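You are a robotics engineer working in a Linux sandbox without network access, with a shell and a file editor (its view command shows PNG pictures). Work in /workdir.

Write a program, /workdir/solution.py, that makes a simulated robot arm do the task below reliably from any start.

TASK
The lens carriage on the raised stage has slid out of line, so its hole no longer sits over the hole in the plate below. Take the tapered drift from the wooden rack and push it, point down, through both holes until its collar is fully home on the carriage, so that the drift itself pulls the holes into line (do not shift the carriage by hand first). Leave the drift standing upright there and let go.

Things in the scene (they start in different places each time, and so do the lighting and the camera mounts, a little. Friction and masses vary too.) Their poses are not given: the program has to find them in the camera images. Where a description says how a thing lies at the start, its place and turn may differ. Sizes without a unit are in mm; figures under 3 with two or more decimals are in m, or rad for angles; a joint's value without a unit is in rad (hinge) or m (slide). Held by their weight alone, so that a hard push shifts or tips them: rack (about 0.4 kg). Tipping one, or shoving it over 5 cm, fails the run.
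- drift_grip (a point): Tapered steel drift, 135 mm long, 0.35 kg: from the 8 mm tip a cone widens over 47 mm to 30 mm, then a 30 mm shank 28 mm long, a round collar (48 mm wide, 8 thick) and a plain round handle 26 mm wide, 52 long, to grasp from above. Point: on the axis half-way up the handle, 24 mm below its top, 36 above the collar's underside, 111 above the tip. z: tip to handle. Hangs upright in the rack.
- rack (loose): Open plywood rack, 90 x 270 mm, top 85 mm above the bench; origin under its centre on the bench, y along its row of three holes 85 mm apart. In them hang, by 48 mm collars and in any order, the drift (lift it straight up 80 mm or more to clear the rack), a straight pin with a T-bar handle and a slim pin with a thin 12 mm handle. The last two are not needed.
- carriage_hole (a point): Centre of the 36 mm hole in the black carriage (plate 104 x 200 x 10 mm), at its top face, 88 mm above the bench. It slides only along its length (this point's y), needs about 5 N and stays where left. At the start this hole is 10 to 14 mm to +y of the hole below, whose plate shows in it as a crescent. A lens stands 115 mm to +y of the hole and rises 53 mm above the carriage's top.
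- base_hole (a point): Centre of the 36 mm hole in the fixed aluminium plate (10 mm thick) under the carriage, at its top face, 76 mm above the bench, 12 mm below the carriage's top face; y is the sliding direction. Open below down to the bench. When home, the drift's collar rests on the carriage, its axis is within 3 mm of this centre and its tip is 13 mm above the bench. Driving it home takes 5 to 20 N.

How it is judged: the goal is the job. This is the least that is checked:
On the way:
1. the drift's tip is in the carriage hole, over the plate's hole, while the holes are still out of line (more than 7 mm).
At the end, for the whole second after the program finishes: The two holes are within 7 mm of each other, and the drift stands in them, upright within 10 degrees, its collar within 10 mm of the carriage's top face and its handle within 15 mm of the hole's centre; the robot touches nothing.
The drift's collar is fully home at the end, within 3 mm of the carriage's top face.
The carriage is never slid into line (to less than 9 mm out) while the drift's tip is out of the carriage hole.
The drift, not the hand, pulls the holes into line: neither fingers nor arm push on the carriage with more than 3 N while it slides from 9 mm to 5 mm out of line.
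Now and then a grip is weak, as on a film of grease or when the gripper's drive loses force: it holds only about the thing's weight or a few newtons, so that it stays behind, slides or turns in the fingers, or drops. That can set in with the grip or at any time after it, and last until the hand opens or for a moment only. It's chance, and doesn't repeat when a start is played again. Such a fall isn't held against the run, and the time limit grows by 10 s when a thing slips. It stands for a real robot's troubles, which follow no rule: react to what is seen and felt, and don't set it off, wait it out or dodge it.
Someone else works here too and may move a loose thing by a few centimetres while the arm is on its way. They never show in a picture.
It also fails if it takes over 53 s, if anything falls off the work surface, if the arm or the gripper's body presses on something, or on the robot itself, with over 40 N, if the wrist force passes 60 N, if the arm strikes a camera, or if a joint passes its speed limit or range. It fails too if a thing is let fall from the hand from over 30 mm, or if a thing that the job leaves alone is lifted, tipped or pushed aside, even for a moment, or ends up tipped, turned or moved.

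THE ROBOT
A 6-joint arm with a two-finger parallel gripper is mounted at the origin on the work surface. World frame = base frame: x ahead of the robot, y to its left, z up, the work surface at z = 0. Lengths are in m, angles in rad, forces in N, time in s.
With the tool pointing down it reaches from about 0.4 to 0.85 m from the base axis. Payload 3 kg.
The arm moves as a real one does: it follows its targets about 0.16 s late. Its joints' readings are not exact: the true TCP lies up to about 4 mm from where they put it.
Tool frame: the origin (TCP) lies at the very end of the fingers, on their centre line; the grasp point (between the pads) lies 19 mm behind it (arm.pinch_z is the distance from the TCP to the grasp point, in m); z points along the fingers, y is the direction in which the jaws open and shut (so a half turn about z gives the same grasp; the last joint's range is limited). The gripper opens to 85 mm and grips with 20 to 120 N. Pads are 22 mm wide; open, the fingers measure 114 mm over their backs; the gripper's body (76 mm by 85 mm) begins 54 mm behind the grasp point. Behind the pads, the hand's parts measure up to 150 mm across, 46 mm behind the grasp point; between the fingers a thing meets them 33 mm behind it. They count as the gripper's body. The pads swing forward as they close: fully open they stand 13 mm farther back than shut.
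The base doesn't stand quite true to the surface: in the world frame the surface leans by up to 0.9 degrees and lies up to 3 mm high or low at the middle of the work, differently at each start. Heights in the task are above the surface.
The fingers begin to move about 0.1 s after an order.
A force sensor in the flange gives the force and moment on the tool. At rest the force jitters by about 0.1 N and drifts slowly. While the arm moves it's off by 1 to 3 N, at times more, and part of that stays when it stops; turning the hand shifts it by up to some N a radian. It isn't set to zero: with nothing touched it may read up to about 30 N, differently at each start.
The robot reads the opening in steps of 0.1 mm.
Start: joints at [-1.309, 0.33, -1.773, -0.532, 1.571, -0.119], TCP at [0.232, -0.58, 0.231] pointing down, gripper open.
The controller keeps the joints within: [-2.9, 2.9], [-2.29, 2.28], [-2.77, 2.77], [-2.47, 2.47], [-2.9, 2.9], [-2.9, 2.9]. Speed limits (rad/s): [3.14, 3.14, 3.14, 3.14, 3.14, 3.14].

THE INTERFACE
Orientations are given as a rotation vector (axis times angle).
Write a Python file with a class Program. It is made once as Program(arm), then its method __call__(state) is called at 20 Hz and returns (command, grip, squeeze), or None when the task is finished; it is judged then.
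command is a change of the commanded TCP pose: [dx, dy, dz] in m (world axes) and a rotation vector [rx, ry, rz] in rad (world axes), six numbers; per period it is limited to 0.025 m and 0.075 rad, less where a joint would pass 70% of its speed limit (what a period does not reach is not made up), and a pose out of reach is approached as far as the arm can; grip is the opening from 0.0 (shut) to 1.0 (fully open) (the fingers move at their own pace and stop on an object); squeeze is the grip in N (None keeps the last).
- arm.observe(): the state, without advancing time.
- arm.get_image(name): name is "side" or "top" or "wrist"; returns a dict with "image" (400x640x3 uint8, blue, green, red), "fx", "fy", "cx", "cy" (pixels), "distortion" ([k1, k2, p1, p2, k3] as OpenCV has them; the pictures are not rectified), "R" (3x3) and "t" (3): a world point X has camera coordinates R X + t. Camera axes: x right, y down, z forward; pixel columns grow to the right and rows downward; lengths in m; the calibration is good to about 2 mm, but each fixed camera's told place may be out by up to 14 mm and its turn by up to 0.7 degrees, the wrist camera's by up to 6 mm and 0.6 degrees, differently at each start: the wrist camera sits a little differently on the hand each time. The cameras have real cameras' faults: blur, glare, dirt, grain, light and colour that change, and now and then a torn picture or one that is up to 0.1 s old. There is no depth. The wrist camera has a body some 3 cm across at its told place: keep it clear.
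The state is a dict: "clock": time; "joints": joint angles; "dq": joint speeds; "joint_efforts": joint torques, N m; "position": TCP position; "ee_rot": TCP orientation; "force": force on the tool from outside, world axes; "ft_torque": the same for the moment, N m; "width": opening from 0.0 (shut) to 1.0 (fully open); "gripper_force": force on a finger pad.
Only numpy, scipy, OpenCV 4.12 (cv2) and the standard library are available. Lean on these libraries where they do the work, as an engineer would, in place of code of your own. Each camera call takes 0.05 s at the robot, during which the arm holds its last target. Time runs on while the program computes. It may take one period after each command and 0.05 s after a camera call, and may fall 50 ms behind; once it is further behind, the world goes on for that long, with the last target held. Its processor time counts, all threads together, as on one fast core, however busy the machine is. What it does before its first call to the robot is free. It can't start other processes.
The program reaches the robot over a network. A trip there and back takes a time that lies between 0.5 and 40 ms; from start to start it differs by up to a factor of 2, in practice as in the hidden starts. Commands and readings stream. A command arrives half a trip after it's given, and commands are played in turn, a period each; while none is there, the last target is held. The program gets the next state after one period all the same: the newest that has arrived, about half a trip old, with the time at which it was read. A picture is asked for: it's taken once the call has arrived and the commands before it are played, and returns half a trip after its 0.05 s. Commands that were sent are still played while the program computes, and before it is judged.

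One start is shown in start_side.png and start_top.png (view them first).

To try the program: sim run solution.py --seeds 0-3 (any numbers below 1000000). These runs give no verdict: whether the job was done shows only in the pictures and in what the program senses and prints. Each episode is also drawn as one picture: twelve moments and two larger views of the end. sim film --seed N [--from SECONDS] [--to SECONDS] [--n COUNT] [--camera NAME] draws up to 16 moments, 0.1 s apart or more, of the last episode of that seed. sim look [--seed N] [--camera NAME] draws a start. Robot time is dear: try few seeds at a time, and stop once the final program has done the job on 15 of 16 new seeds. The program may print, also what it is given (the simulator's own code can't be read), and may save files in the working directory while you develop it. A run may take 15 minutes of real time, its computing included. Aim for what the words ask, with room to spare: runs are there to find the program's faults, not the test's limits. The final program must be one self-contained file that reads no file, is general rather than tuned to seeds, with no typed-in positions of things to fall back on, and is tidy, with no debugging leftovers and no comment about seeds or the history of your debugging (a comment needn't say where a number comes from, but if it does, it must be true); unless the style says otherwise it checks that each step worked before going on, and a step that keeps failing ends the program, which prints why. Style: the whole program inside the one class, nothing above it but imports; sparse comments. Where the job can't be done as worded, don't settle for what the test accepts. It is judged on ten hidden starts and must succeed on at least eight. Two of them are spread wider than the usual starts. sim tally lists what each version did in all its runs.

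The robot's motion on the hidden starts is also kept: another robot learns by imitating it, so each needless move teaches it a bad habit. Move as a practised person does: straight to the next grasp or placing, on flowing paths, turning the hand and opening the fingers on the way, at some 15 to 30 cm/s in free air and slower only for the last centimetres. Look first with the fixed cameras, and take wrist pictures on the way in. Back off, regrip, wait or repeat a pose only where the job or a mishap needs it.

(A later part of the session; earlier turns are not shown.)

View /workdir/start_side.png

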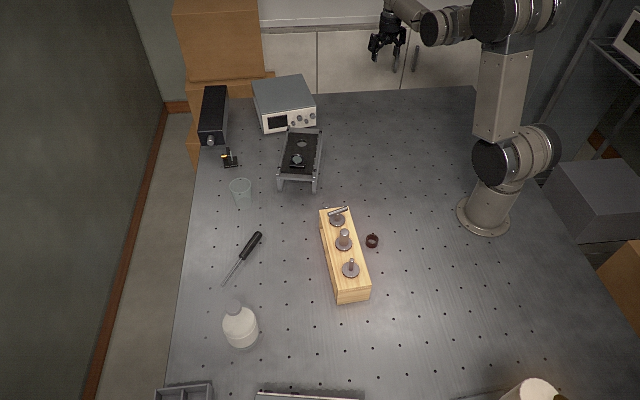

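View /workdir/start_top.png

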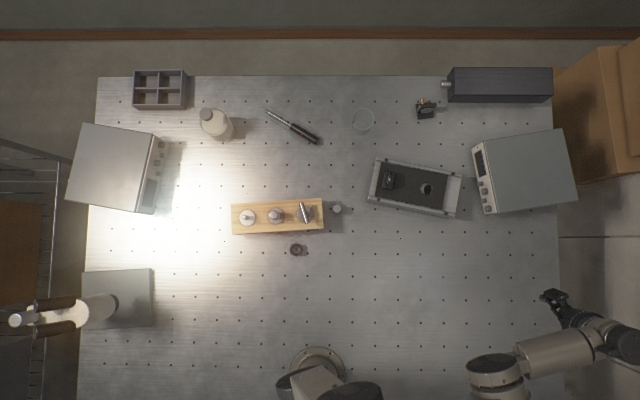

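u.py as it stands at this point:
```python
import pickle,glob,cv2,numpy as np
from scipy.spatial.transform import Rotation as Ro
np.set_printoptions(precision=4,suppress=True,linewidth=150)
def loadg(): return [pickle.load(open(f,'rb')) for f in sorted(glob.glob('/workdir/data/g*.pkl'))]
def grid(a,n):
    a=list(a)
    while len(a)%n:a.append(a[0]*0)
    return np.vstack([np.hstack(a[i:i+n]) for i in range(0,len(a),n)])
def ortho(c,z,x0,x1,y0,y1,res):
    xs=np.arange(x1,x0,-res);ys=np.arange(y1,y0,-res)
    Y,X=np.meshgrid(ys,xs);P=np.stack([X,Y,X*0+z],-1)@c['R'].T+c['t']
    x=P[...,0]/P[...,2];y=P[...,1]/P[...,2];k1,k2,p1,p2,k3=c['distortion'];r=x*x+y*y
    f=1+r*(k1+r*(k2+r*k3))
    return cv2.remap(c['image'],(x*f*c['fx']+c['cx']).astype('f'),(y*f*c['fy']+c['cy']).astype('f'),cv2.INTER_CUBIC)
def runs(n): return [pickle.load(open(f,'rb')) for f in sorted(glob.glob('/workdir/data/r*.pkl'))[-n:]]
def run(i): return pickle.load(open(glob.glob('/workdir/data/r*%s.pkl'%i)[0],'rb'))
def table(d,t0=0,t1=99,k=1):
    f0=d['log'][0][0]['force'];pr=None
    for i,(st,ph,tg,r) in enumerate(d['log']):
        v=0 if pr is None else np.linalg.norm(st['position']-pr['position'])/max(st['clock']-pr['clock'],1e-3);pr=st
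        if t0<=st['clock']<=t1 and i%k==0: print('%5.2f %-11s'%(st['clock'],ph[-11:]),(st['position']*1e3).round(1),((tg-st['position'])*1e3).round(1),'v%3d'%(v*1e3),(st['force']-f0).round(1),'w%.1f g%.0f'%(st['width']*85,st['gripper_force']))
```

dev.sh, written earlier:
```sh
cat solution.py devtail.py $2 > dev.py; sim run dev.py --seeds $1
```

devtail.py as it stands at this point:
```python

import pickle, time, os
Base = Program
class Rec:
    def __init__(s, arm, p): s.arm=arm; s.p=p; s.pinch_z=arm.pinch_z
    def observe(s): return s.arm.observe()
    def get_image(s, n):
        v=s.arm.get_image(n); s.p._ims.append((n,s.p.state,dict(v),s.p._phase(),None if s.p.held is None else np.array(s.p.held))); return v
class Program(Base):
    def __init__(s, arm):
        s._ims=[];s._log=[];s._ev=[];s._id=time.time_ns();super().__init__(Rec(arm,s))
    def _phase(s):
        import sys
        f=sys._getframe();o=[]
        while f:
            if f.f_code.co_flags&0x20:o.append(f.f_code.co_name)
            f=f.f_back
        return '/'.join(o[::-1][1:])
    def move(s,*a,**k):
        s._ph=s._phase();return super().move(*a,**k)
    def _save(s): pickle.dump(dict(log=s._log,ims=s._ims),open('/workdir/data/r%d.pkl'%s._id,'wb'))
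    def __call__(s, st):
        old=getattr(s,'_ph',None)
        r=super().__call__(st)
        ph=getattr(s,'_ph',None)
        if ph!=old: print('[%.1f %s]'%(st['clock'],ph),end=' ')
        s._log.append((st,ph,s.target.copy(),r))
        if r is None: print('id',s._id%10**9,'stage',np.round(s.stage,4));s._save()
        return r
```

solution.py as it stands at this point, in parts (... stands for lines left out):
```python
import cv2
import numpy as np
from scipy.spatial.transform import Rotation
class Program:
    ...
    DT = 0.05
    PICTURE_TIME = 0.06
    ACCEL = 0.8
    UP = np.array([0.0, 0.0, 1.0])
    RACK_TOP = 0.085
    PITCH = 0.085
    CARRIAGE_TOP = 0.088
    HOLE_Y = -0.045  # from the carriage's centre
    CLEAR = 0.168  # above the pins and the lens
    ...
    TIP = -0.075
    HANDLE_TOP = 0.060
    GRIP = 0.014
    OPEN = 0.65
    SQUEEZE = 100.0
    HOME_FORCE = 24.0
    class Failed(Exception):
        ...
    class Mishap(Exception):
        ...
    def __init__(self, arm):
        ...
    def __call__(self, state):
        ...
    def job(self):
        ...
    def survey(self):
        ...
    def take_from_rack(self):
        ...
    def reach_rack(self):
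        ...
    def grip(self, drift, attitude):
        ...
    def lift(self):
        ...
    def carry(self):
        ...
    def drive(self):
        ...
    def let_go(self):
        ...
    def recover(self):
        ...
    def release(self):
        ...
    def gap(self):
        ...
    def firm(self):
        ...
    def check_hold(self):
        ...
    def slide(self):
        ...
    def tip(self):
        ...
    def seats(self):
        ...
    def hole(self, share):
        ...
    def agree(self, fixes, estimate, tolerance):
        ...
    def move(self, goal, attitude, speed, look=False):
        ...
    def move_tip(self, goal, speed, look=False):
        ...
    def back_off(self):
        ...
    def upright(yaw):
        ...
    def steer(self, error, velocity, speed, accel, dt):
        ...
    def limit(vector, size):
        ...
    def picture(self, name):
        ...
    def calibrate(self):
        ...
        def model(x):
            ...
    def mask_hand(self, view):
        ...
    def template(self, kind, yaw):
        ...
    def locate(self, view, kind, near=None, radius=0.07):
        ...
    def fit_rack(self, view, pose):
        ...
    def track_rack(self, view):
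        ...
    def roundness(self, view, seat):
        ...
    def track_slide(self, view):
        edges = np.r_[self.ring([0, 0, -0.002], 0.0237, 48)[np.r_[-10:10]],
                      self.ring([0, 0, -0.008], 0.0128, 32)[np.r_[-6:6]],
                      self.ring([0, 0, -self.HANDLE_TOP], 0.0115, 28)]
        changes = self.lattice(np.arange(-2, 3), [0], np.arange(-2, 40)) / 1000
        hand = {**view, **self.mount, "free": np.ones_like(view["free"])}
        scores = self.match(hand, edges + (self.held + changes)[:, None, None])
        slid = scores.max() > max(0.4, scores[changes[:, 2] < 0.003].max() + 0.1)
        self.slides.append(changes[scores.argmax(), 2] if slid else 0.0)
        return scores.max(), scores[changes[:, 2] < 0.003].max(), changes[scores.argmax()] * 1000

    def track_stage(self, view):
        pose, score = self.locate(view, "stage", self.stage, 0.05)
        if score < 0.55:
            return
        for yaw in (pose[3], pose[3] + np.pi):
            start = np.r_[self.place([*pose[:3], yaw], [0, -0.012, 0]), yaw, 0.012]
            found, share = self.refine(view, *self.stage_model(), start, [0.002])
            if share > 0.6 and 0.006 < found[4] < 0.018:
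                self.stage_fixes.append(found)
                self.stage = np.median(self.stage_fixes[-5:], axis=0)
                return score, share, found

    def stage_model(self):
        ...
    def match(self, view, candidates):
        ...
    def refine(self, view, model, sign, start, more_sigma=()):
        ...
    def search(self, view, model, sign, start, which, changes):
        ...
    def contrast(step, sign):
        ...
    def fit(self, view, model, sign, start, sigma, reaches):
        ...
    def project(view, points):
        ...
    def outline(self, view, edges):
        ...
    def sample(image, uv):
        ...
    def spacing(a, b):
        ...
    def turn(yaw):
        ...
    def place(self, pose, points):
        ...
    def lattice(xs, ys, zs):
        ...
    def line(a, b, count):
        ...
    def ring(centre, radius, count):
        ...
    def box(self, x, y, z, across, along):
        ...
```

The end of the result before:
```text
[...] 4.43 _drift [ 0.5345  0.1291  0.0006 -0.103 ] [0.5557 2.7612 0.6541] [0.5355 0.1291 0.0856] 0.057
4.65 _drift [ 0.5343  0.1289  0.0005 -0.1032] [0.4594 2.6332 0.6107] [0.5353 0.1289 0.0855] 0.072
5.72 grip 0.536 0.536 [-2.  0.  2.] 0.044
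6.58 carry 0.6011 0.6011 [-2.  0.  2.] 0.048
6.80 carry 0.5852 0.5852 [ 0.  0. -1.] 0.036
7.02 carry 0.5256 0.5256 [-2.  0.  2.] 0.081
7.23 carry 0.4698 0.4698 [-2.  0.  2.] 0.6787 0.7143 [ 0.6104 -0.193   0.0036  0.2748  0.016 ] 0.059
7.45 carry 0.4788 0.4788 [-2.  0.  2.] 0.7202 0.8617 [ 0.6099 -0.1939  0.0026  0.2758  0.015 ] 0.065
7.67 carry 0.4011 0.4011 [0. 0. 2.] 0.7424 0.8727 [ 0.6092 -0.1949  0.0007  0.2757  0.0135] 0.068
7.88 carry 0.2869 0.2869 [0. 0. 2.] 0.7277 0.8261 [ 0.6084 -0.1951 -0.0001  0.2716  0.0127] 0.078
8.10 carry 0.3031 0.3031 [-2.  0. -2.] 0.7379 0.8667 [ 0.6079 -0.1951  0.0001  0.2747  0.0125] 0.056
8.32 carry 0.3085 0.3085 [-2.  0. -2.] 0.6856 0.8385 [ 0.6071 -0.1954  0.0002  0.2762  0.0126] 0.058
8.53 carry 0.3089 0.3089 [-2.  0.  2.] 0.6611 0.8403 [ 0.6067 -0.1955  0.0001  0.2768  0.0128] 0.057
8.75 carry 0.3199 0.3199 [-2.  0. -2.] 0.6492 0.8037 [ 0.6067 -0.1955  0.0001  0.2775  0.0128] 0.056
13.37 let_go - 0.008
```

```bash
cd /workdir; cat > ed.py <<'E'
class Ed:
    def __enter__(e): e.s=open('/workdir/solution.py').read();return e
    def __exit__(e,t,*a):
        if t is None: open('/workdir/solution.py','w').write(e.s)
    def rep(e,a,b):
        assert e.s.count(a)==1,(e.s.count(a),a);e.s=e.s.replace(a,b)
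    def between(e,a,b,new):
        i=e.s.index(a);j=e.s.index(b,i);e.s=e.s[:i]+new+e.s[j:]
E
python3 - <<'E'
from ed import *
with Ed() as e:
    e.rep("if score < 0.55:","if score < 0.42:")
    e.rep("np.arange(-2, 3), [0], np.arange(-2, 40)","np.arange(-4, 3), [0], np.arange(-2, 40)")
s=open('devtail.py').read()
s=s.replace("        if r is None: print(","        if r is None: print('\\ngmin %.0f'%min([l[0]['gripper_force'] for l in s._log if l[1] and l[1].split('/')[-1] in('lift','carry','drive')]+[999]),'slides',[int(x*1e3) for x in s.slides if x],end=' ')\n        if r is None: print(")
s=s.replace("print('[%.1f %s]'%(st['clock'],ph)","print('[%.1f %s]'%(st['clock'],ph.split('/')[-1])")
open('devtail.py','w').write(s)
E
sh dev.sh 3-10
```

```text
seed 3: ran (12.58 s, 0.26 s of it while the program computed)
  peaks (forces smoothed over 0.04 s; joint_speed as a share of its limit): {'wrist_N': 30.57, 'joint_speed': 0.4}
  printed:
    [0.0 reach_rack] [4.6 grip] [5.0 lift] [5.6 carry] [8.1 drive] [10.1 release] [10.3 let_go] left 0.0016882710762856218
    
    gmin 97 slides [3, 3] id 941759601 stage [ 0.5774 -0.1794 -0.0013  0.0503  0.0097]
seed 4: ran (11.84 s, 0.33 s of it while the program computed)
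  peaks (forces smoothed over 0.04 s; joint_speed as a share of its limit): {'wrist_N': 23.57, 'joint_speed': 0.26}
  printed:
    [0.0 reach_rack] [4.0 grip] [4.4 lift] [5.0 carry] [7.4 drive] [9.4 release] [9.6 let_go] left 0.0008230475692925093
    
    gmin 97 slides [] id 541032893 stage [ 0.6323  0.2728  0.0007 -0.2436  0.0132]
seed 5: ran (13.55 s, 0.24 s of it while the program computed)
  peaks (forces smoothed over 0.04 s; joint_speed as a share of its limit): {'wrist_N': 30.29, 'joint_speed': 0.29}
  printed:
    [0.0 reach_rack] [4.8 grip] [5.1 lift] [5.8 carry] [8.9 drive] [11.1 release] [11.3 let_go] left -0.002405773587464105
    
    gmin 97 slides [] id 945228613 stage [ 0.4969 -0.2843 -0.0034 -0.1202  0.0119]
seed 6: ran (11.87 s, 0.28 s of it while the program computed)
  peaks (forces smoothed over 0.04 s; joint_speed as a share of its limit): {'wrist_N': 30.21, 'joint_speed': 0.24}
  printed:
    [0.0 reach_rack] [3.9 grip] [4.3 lift] [5.0 carry] [7.3 drive] [9.4 release] [9.6 let_go] left -0.0005910134970943531
    
    gmin 97 slides [5] id 526778446 stage [ 0.4833  0.2644  0.0046 -0.067   0.0127]
seed 7: ran (13.55 s, 0.14 s of it while the program computed)
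  peaks (forces smoothed over 0.04 s; joint_speed as a share of its limit): {'wrist_N': 29.23, 'joint_speed': 0.37}
  printed:
    [0.0 reach_rack] [4.6 grip] [5.0 lift] [5.6 carry] [9.0 drive] [11.1 release] [11.3 let_go] left -0.0004711113388432969
    
    gmin 97 slides [] id 312786598 stage [ 0.5762 -0.2904 -0.0006 -0.1568  0.0104]
seed 8: ran (13.32 s, 0.22 s of it while the program computed)
  peaks (forces smoothed over 0.04 s; joint_speed as a share of its limit): {'wrist_N': 31.39, 'joint_speed': 0.34}
  printed:
    [0.0 reach_rack] [3.3 grip] [3.7 lift] Mishap: poor grip at the rack
    [5.5 release] [5.7 grip] [6.0 lift] [6.6 carry] [8.9 drive] [10.9 release] [11.1 let_go] left 0.0007557386460126797
    
    gmin 5 slides [] id 276329185 stage [ 0.6418  0.1437 -0.0009  0.179   0.0108]
seed 9: ran (12.87 s, 0.23 s of it while the program computed)
  peaks (forces smoothed over 0.04 s; joint_speed as a share of its limit): {'wrist_N': 55.06, 'joint_speed': 0.32}
  printed:
    [0.0 reach_rack] [4.6 grip] [5.0 lift] [5.6 carry] [8.5 drive] [10.4 release] [10.6 let_go] left 0.0018519326100422673
    
    gmin 97 slides [] id 585284708 stage [ 0.4989 -0.2179  0.0015  0.1718  0.0113]
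seed 10: ran (11.72 s, 0.18 s of it while the program computed)
  peaks (forces smoothed over 0.04 s; joint_speed as a share of its limit): {'wrist_N': 28.63, 'joint_speed': 0.33}
  printed:
    [0.0 reach_rack] [3.0 grip] [3.3 lift] [4.0 carry] [7.1 drive] [9.2 release] [9.4 let_go] left -0.00047161600880273047
    
    gmin 97 slides [5] id 175289550 stage [ 0.6242  0.2705  0.0031 -0.2032  0.0109]
seed 3 drawn, picture: /workdir/pics/film_33_3.png
seed 4 drawn, picture: /workdir/pics/film_33_4.png
seed 5 drawn, picture: /workdir/pics/film_33_5.png
seed 6 drawn, picture: /workdir/pics/film_33_6.png
seed 7 drawn, picture: /workdir/pics/film_33_7.png
seed 8 drawn, picture: /workdir/pics/film_33_8.png
seed 9 drawn, picture: /workdir/pics/film_33_9.png
seed 10 drawn, picture: /workdir/pics/film_33_10.png
8 run
```

```bash
cd /workdir; python3 -c "
from u import *
table(run(585284708),4.2,5.7);print();table(run(585284708),8.9,10.9);print();table(run(276329185),3.2,6.5);print();table(run(945228613),10.2,11.6)"
```

```text
 4.24 /reach_rack [508.5 221.3 160.5] [ -1.9   1.7 -49.6] v175 [-1.2  2.7  0.1] w55.2 g0
 4.29 /reach_rack [508.6 221.5 152.6] [ -1.6   1.5 -47.4] v159 [-2.1  3.6  0.4] w55.2 g0
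 4.41 /reach_rack [509.1 221.9 130.7] [ -1.4   1.2 -29.2] v187 [-1.6  3.8 -1.6] w55.2 g0
 4.46 /reach_rack [508.9 222.  123.6] [ -0.8   1.3 -23.9] v141 [-1.   3.2 -0.8] w55.2 g0
 4.51 /reach_rack [509.1 222.  118. ] [ -0.7   1.2 -18.2] v113 [-1.4  3.2 -0.4] w55.2 g0
 4.56 /reach_rack [509.4 222.2 113.3] [ -0.9   1.1 -13.5] v 93 [-1.3  3.1  0.3] w55.2 g0
 4.61 m_rack/grip [509.7 222.2 109.5] [-1.   1.1 -9.7] v 76 [-1.3  2.7 -0.4] w55.2 g0
 4.66 m_rack/grip [509.8 222.3 106.6] [-1.1  1.1 -6.9] v 56 [-1.6  2.7 -0.6] w55.2 g0
 4.71 m_rack/grip [509.8 222.2 104.7] [-1.   1.1 -4.9] v 39 [-0.9  2.5 -0.4] w55.2 g0
 4.76 m_rack/grip [509.7 222.5 103.4] [-0.9  0.9 -3.6] v 26 [-0.9  2.1 -0.3] w50.5 g0
 4.81 m_rack/grip [509.5 222.7 102.4] [-0.6  0.6 -2.7] v 19 [-1.4  3.2 -0.4] w43.3 g0
 4.86 m_rack/grip [509.3 222.9 101.8] [-0.4  0.4 -2. ] v 13 [-1.3  3.  -0.5] w35.9 g0
 4.91 m_rack/grip [509.1 223.1 101.4] [-0.3  0.3 -1.6] v  9 [-1.1  3.4  0.1] w28.4 g0
 4.96 m_rack/lift [509.3 223.2 101.5] [-0.5  0.1  0.3] v  5 [-4.3  1.3 11.4] w23.9 g97
 5.01 m_rack/lift [509.4 223.3 101.5] [-0.5  0.1  4.2] v  1 [-2.3  1.7  5.3] w23.9 g98
 5.06 m_rack/lift [509.4 223.3 101.5] [-0.5  0.1 10.3] v  0 [-2.2  1.6  5.3] w23.9 g98
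 5.11 m_rack/lift [509.4 223.3 101.6] [-0.5  0.  18.2] v  0 [-2.2  1.7  5.4] w23.9 g98
 5.16 m_rack/lift [508.9 223.1 101.8] [-0.   0.2 28. ] v 11 [-1.1  2.7 -4.4] w23.9 g98
 5.21 m_rack/lift [507.  222.6 103.3] [ 1.8  0.7 37.5] v 48 [-1.4  2.8 -5. ] w23.9 g98
 5.26 m_rack/lift [505.4 222.2 107.2] [ 3.4  1.2 44.6] v 84 [-1.8  2.5 -6.5] w23.9 g98
 5.31 m_rack/lift [505.2 222.1 114.1] [ 3.6  1.2 48.7] v138 [ 0.1  2.7 -7.2] w23.9 g98
 5.36 m_rack/lift [505.5 222.2 122.9] [ 3.4  1.2 50.9] v176 [ 0.2  3.  -4.7] w23.9 g98
 5.41 m_rack/lift [505.7 222.3 132.7] [ 3.1  1.1 52.1] v195 [-0.5  2.7 -4. ] w23.9 g98
 5.46 m_rack/lift [505.9 222.3 143. ] [ 2.9  1.  66. ] v205 [-0.6  2.2 -4.6] w23.9 g98
 5.51 m_rack/lift [506.2 222.4 153.6] [ 2.7  1.  66.4] v212 [-2.1  2.9 -3.9] w23.9 g98
 5.62 _rack/carry [506.8 222.6 181. ] [ 1.9 -1.2 50.2] v252 [-1.1  2.5 -2. ] w23.9 g98
 5.67 _rack/carry [507.1 222.6 191.9] [ 1.4 -5.2 49.7] v218 [-1.3  2.4 -3.6] w23.9 g98

 8.91 drive       [ 506.9 -258.6  177.6] [ -0.5   0.4 -18. ] v 81 [-0.5  2.7 -3.9] w23.9 g99
 8.96 drive       [ 506.8 -258.6  173.5] [ -0.4   0.4 -17.9] v 83 [-1.8  3.2 -4.6] w23.9 g99
 9.01 drive       [ 506.7 -258.6  169.4] [ -0.3   0.3 -17.8] v 80 [-1.6  2.9 -4.3] w23.9 g99
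 9.06 drive       [ 506.7 -258.6  165.4] [ -0.2   0.1 -17.8] v 80 [-2.   2.5 -4.2] w23.9 g99
 9.11 drive       [ 506.7 -258.6  161.4] [ -0.1  -0.2 -17.7] v 80 [-1.9  2.1 -3.7] w23.9 g99
 9.16 drive       [ 506.6 -258.6  157.3] [ -0.   -0.7 -17.6] v 81 [-1.8  7.  -1.8] w23.9 g99
 9.21 drive       [ 506.9 -258.   153.1] [ -0.2  -1.8 -17.5] v 83 [-2.   9.4 -0.7] w23.9 g99
 9.26 drive       [ 507.  -258.   149.1] [ -0.2  -2.3 -17.5] v 80 [-2.7  7.  -1.9] w23.9 g99
 9.31 drive       [ 507.2 -258.1  145.1] [ -0.3  -2.7 -17.3] v 79 [-3.   7.8 -2.3] w23.9 g99
 9.36 drive       [ 507.3 -258.4  141.1] [ -0.3  -3.  -16.5] v 80 [-3.  8. -2.] w23.9 g99
 9.41 drive       [ 507.2 -259.   137.1] [ -0.2  -3.  -15.3] v 81 [-3.4  7.8 -1.7] w23.9 g99
 9.46 drive       [ 507.2 -259.6  133.2] [ -0.1  -2.9 -13.7] v 79 [-3.6  7.5 -3.1] w23.9 g99
 9.51 drive       [ 507.2 -260.   129.4] [  0.   -2.7 -11.9] v 75 [-3.2  7.1 -3.5] w23.9 g99
 9.56 drive       [ 507.3 -260.6  126.1] [ -0.   -2.4 -10.3] v 66 [-3.1  7.1 -3.1] w23.9 g99
 9.61 drive       [ 507.3 -261.1  123.2] [-0.1 -2.  -8.9] v 58 [-4.   7.7 -2.5] w23.9 g99
 9.66 drive       [ 507.4 -261.5  120.7] [-0.1 -1.6 -7.6] v 49 [-3.2  7.4 -2.7] w23.9 g99
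 9.71 drive       [ 507.4 -261.8  118.5] [-0.1 -1.4 -6.5] v 44 [-3.5  7.2 -2.7] w23.9 g99
 9.76 drive       [ 507.5 -262.1  116.7] [-0.2 -1.2 -5.5] v 37 [-3.7  7.6 -2.5] w23.9 g99
 9.81 drive       [ 507.5 -262.3  115.1] [-0.2 -1.  -4.7] v 31 [-3.4  7.2 -2.7] w23.9 g99
 9.86 drive       [ 507.5 -262.4  113.8] [-0.2 -0.9 -4.2] v 27 [-3.2  7.  -2.2] w23.9 g99
 9.91 drive       [ 507.5 -262.5  112.6] [-0.2 -0.8 -3.8] v 23 [-3.2  7.2 -2.7] w23.9 g99
 9.96 drive       [ 507.5 -262.5  111.6] [-0.2 -0.8 -3.6] v 20 [-3.3  7.5 -3.1] w23.9 g99
10.01 drive       [ 507.5 -262.5  110.7] [-0.2 -0.7 -3.5] v 18 [-3.9  7.9 -3.3] w23.9 g99
10.06 drive       [ 507.5 -262.6  109.8] [-0.2 -0.7 -3.5] v 16 [-4.1  7.6 -2.9] w23.9 g99
10.11 drive       [ 507.5 -262.6  109. ] [-0.2 -0.7 -3.4] v 16 [-4.1  7.3 -2.6] w23.9 g99
10.16 drive       [ 507.5 -262.6  108.2] [-0.2 -0.6 -3.4] v 16 [-4.2  7.4 -2.5] w23.9 g99
10.21 drive       [ 507.5 -262.6  107.4] [-0.2 -0.7 -3.4] v 16 [-4.   7.5 -2.4] w23.9 g99
10.26 drive       [ 507.9 -263.   107.2] [-0.6 -0.3 -3.7] v 10 [-8.5  7.3  8.2] w23.9 g100
10.31 drive       [ 508.3 -263.3  107.1] [-1.  0. -4.] v 10 [-10.    6.6  14.9] w23.9 g101
10.36 drive       [ 508.7 -263.5  107. ] [-1.5  0.3  0. ] v 10 [-19.9  14.5  29.7] w23.9 g102
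10.41 _go/release [ 509.1 -263.7  107. ] [-1.8  0.4  0.1] v  7 [-28.8  22.2  42.7] w23.9 g104
10.46 _go/release [ 509.2 -263.7  107. ] [-1.9  0.5  0. ] v  2 [-30.3  24.   42.3] w23.9 g104
10.51 _go/release [ 509.2 -263.7  107. ] [-1.9  0.5  0. ] v  0 [-30.5  24.   42.2] w23.9 g104
10.56 _go/release [ 509.1 -263.8  106.9] [-1.8  0.5  0.1] v  2 [-2.   3.1 -0.3] w28.6 g0
10.61 let_go      [ 509.  -263.9  106.9] [-1.8  0.6  2.1] v  1 [-1.5  2.9  0.2] w35.9 g0
10.66 let_go      [ 509.  -263.8  106.8] [-1.7  0.5  6.2] v  3 [-1.2  2.5  0.2] w43.3 g0
10.71 let_go      [ 508.3 -263.4  105.9] [-1.   0.1 13.1] v 23 [-1.4  2.5 -0.5] w50.7 g0
10.76 let_go      [ 507.5 -262.8  105.7] [-0.2 -0.5 21.4] v 20 [-1.5  2.5 -0.8] w55.1 g0
10.81 let_go      [ 506.7 -262.3  107.3] [ 0.5 -1.  29.8] v 37 [-1.2  3.  -1.2] w55.2 g0
10.86 let_go      [ 505.7 -261.5  110.4] [ 1.6 -1.7 37.1] v 67 [-1.   2.3 -0.3] w55.2 g0

 3.23 /reach_rack [ 490.  -194.6  115.3] [ -1.    1.8 -13.9] v 85 [ 6.7  0.7 -0.3] w55.2 g0
 3.27 /reach_rack [ 490.  -194.5  111.8] [ -1.    1.7 -10.9] v 69 [ 6.7  1.1 -0.3] w55.2 g0
 3.33 m_rack/grip [ 489.9 -194.2  108.9] [-0.9  1.5 -8.2] v 57 [ 6.9  1.1 -0.2] w55.2 g0
 3.38 m_rack/grip [ 489.7 -194.   106.7] [-0.7  1.2 -6.2] v 44 [ 6.   1.1 -0.3] w55.2 g0
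 3.42 m_rack/grip [ 489.6 -193.8  105.1] [-0.6  1.  -4.7] v 33 [6.1 1.  0.2] w55.2 g0
 3.48 m_rack/grip [ 489.5 -193.6  103.9] [-0.5  0.9 -3.5] v 24 [ 6.1  1.  -0.1] w50.5 g0
 3.52 m_rack/grip [ 489.4 -193.5  103. ] [-0.4  0.7 -2.7] v 17 [ 6.6  1.3 -0.2] w43.3 g0
 3.58 m_rack/grip [ 489.3 -193.4  102.4] [-0.3  0.7 -2.1] v 12 [ 6.4  0.8 -0.1] w35.9 g0
 3.62 m_rack/grip [ 489.3 -193.3  102. ] [-0.3  0.6 -1.7] v  8 [ 6.5  1.1 -0.3] w28.4 g0
 3.67 m_rack/lift [ 489.5 -193.4  102.1] [-0.5  0.7  0.1] v  6 [4.4 2.7 8.5] w23.9 g97
 3.73 m_rack/lift [ 489.6 -193.5  102.2] [-0.6  0.7  4.1] v  1 [6.2 1.8 3.3] w23.9 g98
 3.77 m_rack/lift [ 489.6 -193.5  102.2] [-0.6  0.8 10. ] v  0 [6.4 1.8 3.1] w23.9 g98
 3.83 m_rack/lift [ 489.6 -193.5  102.2] [-0.6  0.7 18. ] v  0 [6.5 2.  3. ] w23.9 g98
 3.88 m_rack/lift [ 489.  -193.2  102.4] [ 0.1  0.4 27.8] v 14 [ 7.6  0.5 -3.9] w24.3 g76
 3.92 m_rack/lift [ 487.2 -192.2  103.9] [ 1.8 -0.6 34.3] v 50 [ 7.4  1.1 -3. ] w25.4 g15
 3.98 m_rack/lift [ 485.7 -191.3  107.9] [ 3.3 -1.4 36.3] v 86 [ 6.3  1.  -3. ] w25.5 g10
 4.03 m_rack/lift [ 485.5 -191.2  114.5] [ 3.5 -1.5 33.6] v133 [ 6.2  0.9 -1.5] w25.5 g8
 4.08 m_rack/lift [ 485.7 -191.3  122. ] [ 3.4 -1.4 28.1] v149 [ 5.3  1.8 -0.3] w25.5 g6
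 4.12 m_rack/lift [ 485.8 -191.4  129. ] [ 3.2 -1.4 21.1] v140 [ 6.5  1.8 -0.5] w25.5 g5
 4.17 m_rack/lift [ 485.9 -191.4  134.9] [ 3.1 -1.3 13.2] v116 [ 6.   1.7 -0.6] w25.3 g7
 4.22 m_rack/lift [ 485.9 -191.5  139.1] [ 3.1 -1.3  5. ] v 84 [ 6.   2.  -0.3] w25.0 g9
 4.28 m_rack/lift [ 486.2 -191.6  142.1] [ 2.8 -1.1 -2.4] v 59 [ 6.6  2.  -0.9] w24.6 g10
 4.33 m_rack/lift [ 486.7 -191.9  143.5] [ 2.3 -0.8 -7.8] v 31 [6.7 1.3 0.3] w24.1 g10
 4.38 m_rack/lift [ 486.8 -191.9  143.5] [  2.2  -0.8 -11.3] v  0 [ 6.4  1.3 -0.1] w23.9 g10
 4.42 m_rack/lift [ 487.5 -192.3  143.3] [  1.5  -0.4 -14.3] v 16 [5.4 1.9 0.8] w23.9 g11
 4.47 m_rack/lift [ 489.3 -193.4  142.5] [ -0.3   0.6 -16.4] v 44 [5.2 1.6 1.4] w24.1 g13
 4.53 m_rack/lift [ 490.9 -194.3  140.9] [ -1.9   1.5 -17.3] v 50 [6.5 1.5 2.8] w24.1 g18
 4.58 m_rack/lift [ 491.2 -194.5  137.6] [ -2.2   1.7 -16.3] v 65 [6.4 1.6 1.7] w25.0 g10
 4.62 m_rack/lift [ 490.9 -194.3  133.7] [ -1.9   1.6 -14.6] v 76 [ 6.9 -0.   1.2] w25.3 g9
 4.67 m_rack/lift [ 490.5 -194.1  130.1] [ -1.5   1.3 -12.9] v 72 [7.  0.7 1.5] w25.3 g10
 4.72 m_rack/lift [ 490.2 -193.9  126.9] [ -1.2   1.2 -11.4] v 64 [6.6 0.5 0.2] w25.4 g10
 4.78 m_rack/lift [ 489.9 -193.7  124.1] [ -0.9   1.  -10.1] v 57 [6.9 0.4 0.5] w25.4 g10
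 4.83 m_rack/lift [ 489.7 -193.6  121.6] [-0.7  0.9 -9. ] v 50 [7.  0.6 0.9] w25.4 g10
 4.88 m_rack/lift [ 489.6 -193.5  119.3] [-0.5  0.8 -8.3] v 44 [7.3 0.2 1.1] w25.5 g10
 4.92 m_rack/lift [ 489.4 -193.5  117.4] [-0.4  0.7 -7.8] v 39 [6.6 0.6 1.3] w25.5 g10
 4.97 m_rack/lift [ 489.3 -193.4  115.6] [-0.3  0.7 -7.6] v 35 [6.1 0.1 1.1] w25.5 g10
 5.03 m_rack/lift [ 489.3 -193.4  113.9] [-0.3  0.6 -7.4] v 33 [ 6.7 -0.2  1.2] w25.5 g10
 5.08 m_rack/lift [ 489.2 -193.4  112.3] [-0.2  0.6 -7.3] v 32 [6.4 0.2 1. ] w25.5 g10
 5.12 m_rack/lift [ 489.2 -193.3  110.7] [-0.2  0.6 -7.2] v 31 [6.6 0.2 1.1] w25.5 g10
 5.17 m_rack/lift [ 489.1 -193.3  109.2] [-0.1  0.6 -6.8] v 30 [ 6.6 -0.1  1.2] w25.5 g10
 5.22 m_rack/lift [ 489.2 -193.1  107.6] [-0.2  0.4 -6. ] v 30 [7.  0.4 1.4] w25.5 g10
 5.28 m_rack/lift [ 489.2 -193.1  106.2] [-0.2  0.3 -5. ] v 29 [6.6 0.2 0.8] w25.5 g10
 5.33 m_rack/lift [ 489.2 -193.   104.8] [-0.2  0.3 -3.9] v 27 [ 6.6 -0.4  0.7] w25.5 g10
 5.38 m_rack/lift [ 489.2 -193.   103.6] [-0.2  0.3 -3. ] v 22 [ 6.1 -0.3  0.4] w25.5 g10
 5.42 m_rack/lift [ 489.2 -193.   102.8] [-0.2  0.3  0. ] v 16 [6.7 0.  1.2] w25.5 g10
 5.47 ack/release [ 489.2 -193.   102.2] [-0.1  0.3  0.6] v 12 [ 6.8 -0.   1.1] w25.5 g10
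 5.53 ack/release [ 489.2 -192.8  101.9] [-0.2  0.1  0.9] v  7 [6.2 0.3 0.3] w25.5 g10
 5.58 ack/release [ 489.3 -192.6  101.9] [-0.3 -0.1  0.9] v  4 [ 6.4  0.7 -0.1] w25.5 g10
 5.62 ack/release [ 489.3 -192.5  101.9] [-0.3 -0.2  0.9] v  2 [ 6.7  1.6 -0. ] w30.2 g0
 5.67 m_rack/grip [ 489.3 -192.5  101.9] [-0.3 -0.2 -0. ] v  0 [ 6.6  1.3 -0.1] w37.6 g0
 5.72 m_rack/grip [ 489.4 -192.5  102. ] [-0.4 -0.2 -0.7] v  1 [6.6 1.4 0. ] w45.0 g0
 5.78 m_rack/grip [ 489.3 -192.5  101.9] [-0.3 -0.2 -1. ] v  1 [6.6 1.4 0.1] w52.4 g0
 5.83 m_rack/grip [ 489.3 -192.5  101.9] [-0.3 -0.2 -1.2] v  0 [ 6.7  1.3 -0.1] w50.4 g0
 5.88 m_rack/grip [ 489.3 -192.5  101.9] [-0.3 -0.3 -1.4] v  0 [6.5 1.3 0. ] w43.3 g0
 5.92 m_rack/grip [ 489.3 -192.5  101.9] [-0.3 -0.2 -1.5] v  0 [ 6.6  1.3 -0.1] w35.9 g0
 5.97 m_rack/grip [ 489.3 -192.5  101.9] [-0.3 -0.2 -1.5] v  0 [ 6.7  1.4 -0.1] w28.4 g0
 6.03 m_rack/lift [ 489.5 -192.6  102.1] [-0.5 -0.2  0.2] v  5 [ 1.9  2.3 27.1] w24.1 g96
 6.08 m_rack/lift [ 489.5 -192.6  102.1] [-0.4 -0.2  4.2] v  0 [ 1.9  2.6 24.2] w24.1 g97
 6.12 m_rack/lift [ 489.5 -192.6  102.1] [-0.5 -0.2 10.1] v  0 [ 1.6  2.9 19.6] w23.9 g97
 6.17 m_rack/lift [ 489.5 -192.6  102.1] [-0.5 -0.1 18. ] v  0 [ 3.4  2.3 13.8] w23.9 g97
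 6.22 m_rack/lift [ 489.  -192.3  102.9] [-0.  -0.4 27.2] v 17 [ 6.8  0.8 -3.7] w23.9 g98
 6.28 m_rack/lift [ 487.6 -191.5  104.8] [ 1.4 -1.2 36.3] v 50 [ 6.3  0.9 -4.2] w23.9 g98
 6.33 m_rack/lift [ 486.1 -190.6  108.6] [ 3.  -2.1 43.4] v 84 [ 6.6  2.7 -5.2] w23.9 g98
 6.38 m_rack/lift [ 485.6 -190.4  115.2] [ 3.4 -2.3 47.8] v132 [ 7.3  0.9 -5.3] w23.9 g98
 6.42 m_rack/lift [ 485.8 -190.5  123.9] [ 3.2 -2.2 50.1] v173 [ 6.5  0.9 -3.7] w23.9 g98
 6.47 m_rack/lift [ 486.  -190.6  133.6] [ 3.  -2.2 64.6] v193 [ 6.7  0.6 -3. ] w23.9 g98

10.24 drive       [ 492.1 -329.5  110.2] [-0.1 -0.7 -4.7] v 31 [-2.1  2.9 -1.9] w23.9 g99
10.29 drive       [ 492.1 -329.6  108.8] [-0.  -0.6 -4.1] v 27 [-2.1  2.8 -2. ] w23.9 g99
10.34 drive       [ 492.1 -329.7  107.7] [-0.  -0.6 -3.8] v 22 [-2.1  2.9 -1.2] w23.9 g99
10.39 drive       [ 492.1 -329.8  106.7] [-0.1 -0.5 -3.7] v 18 [-2.   2.9 -1.3] w23.9 g99
10.44 drive       [ 492.1 -329.8  105.8] [-0.  -0.4 -3.5] v 18 [-2.5  3.6 -1.4] w23.9 g99
10.49 drive       [ 492.1 -329.8  104.9] [-0.  -0.4 -3.5] v 17 [-2.3  3.9 -1.7] w23.9 g99
10.54 drive       [ 492.1 -329.8  104.1] [-0.  -0.4 -3.4] v 16 [-2.2  3.4 -1.5] w23.9 g99
10.59 drive       [ 492.1 -329.8  103.3] [-0.  -0.4 -3.4] v 16 [-2.3  3.  -1.7] w23.9 g99
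10.64 drive       [ 492.1 -329.8  102.5] [-0.  -0.4 -3.4] v 15 [-2.4  3.2 -1.6] w23.9 g99
10.69 drive       [ 492.1 -329.9  101.7] [-0.  -0.4 -3.4] v 15 [-2.3  3.2 -1.5] w23.9 g99
10.74 drive       [ 492.1 -329.8  100.9] [-0.  -0.4 -3.4] v 16 [-2.2  3.1 -1.3] w23.9 g99
10.79 drive       [ 492.1 -329.9  100.1] [-0.  -0.4 -3.4] v 15 [-2.3  3.1 -1.2] w23.9 g99
10.84 drive       [ 492.1 -329.8   99.3] [-0.  -0.4 -3.4] v 15 [-2.6  3.3 -1.1] w23.9 g99
10.89 drive       [ 492.1 -329.9   98.5] [-0.  -0.4 -3.4] v 16 [-2.6  2.8 -1.2] w23.9 g99
10.94 drive       [ 492.2 -330.1   98.1] [-0.2 -0.2 -3.5] v 10 [-7.3  3.3 10.4] w23.9 g100
10.99 drive       [ 492.5 -330.6   98. ] [-0.5  0.3 -3.8] v 11 [-9.5  3.8 17. ] w23.9 g101
11.04 drive       [ 492.8 -331.    97.9] [-0.8  0.8  0. ] v 10 [-10.7   4.   23.7] w23.9 g101
11.09 _go/release [ 493.1 -331.4   97.9] [-1.1  1.2  0.1] v  8 [-13.1   4.3  29. ] w23.9 g102
11.14 _go/release [ 493.1 -331.6   97.9] [-1.1  1.4  0. ] v  4 [-13.1   4.2  26.9] w23.9 g102
11.19 _go/release [ 493.1 -331.6   97.9] [-1.1  1.4  0. ] v  0 [-12.6   4.1  26.6] w23.9 g102
11.24 _go/release [ 493.  -331.6   97.7] [-1.   1.3  0.2] v  4 [-1.  -2.2  0. ] w28.6 g0
11.29 let_go      [ 493.1 -331.6   97.8] [-1.   1.4  2.2] v  1 [-1.2 -2.1  0.6] w35.9 g0
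11.34 let_go      [ 492.9 -331.4   97.5] [-0.9  1.2  6.4] v  6 [-1.1 -2.1  0.1] w43.3 g0
11.39 let_go      [ 492.3 -330.9   96.8] [-0.3  0.7 13.2] v 21 [-1.6 -1.7 -0. ] w50.7 g0
11.44 let_go      [ 491.6 -330.3   96.4] [ 0.4  0.1 21.5] v 19 [-1.2 -1.9 -0.6] w55.1 g0
11.49 let_go      [ 491.  -329.8   98.1] [ 1.  -0.4 29.9] v 36 [-1.6 -1.9 -0.7] w55.2 g0
11.54 let_go      [ 490.2 -329.1  101.3] [ 1.8 -1.1 37.1] v 68 [-0.9 -2.7 -0.4] w55.2 g0
11.59 let_go      [ 489.3 -328.2  106.1] [ 2.8 -2.  41.8] v 98 [-1.  -0.9 -1. ] w55.2 g0
```

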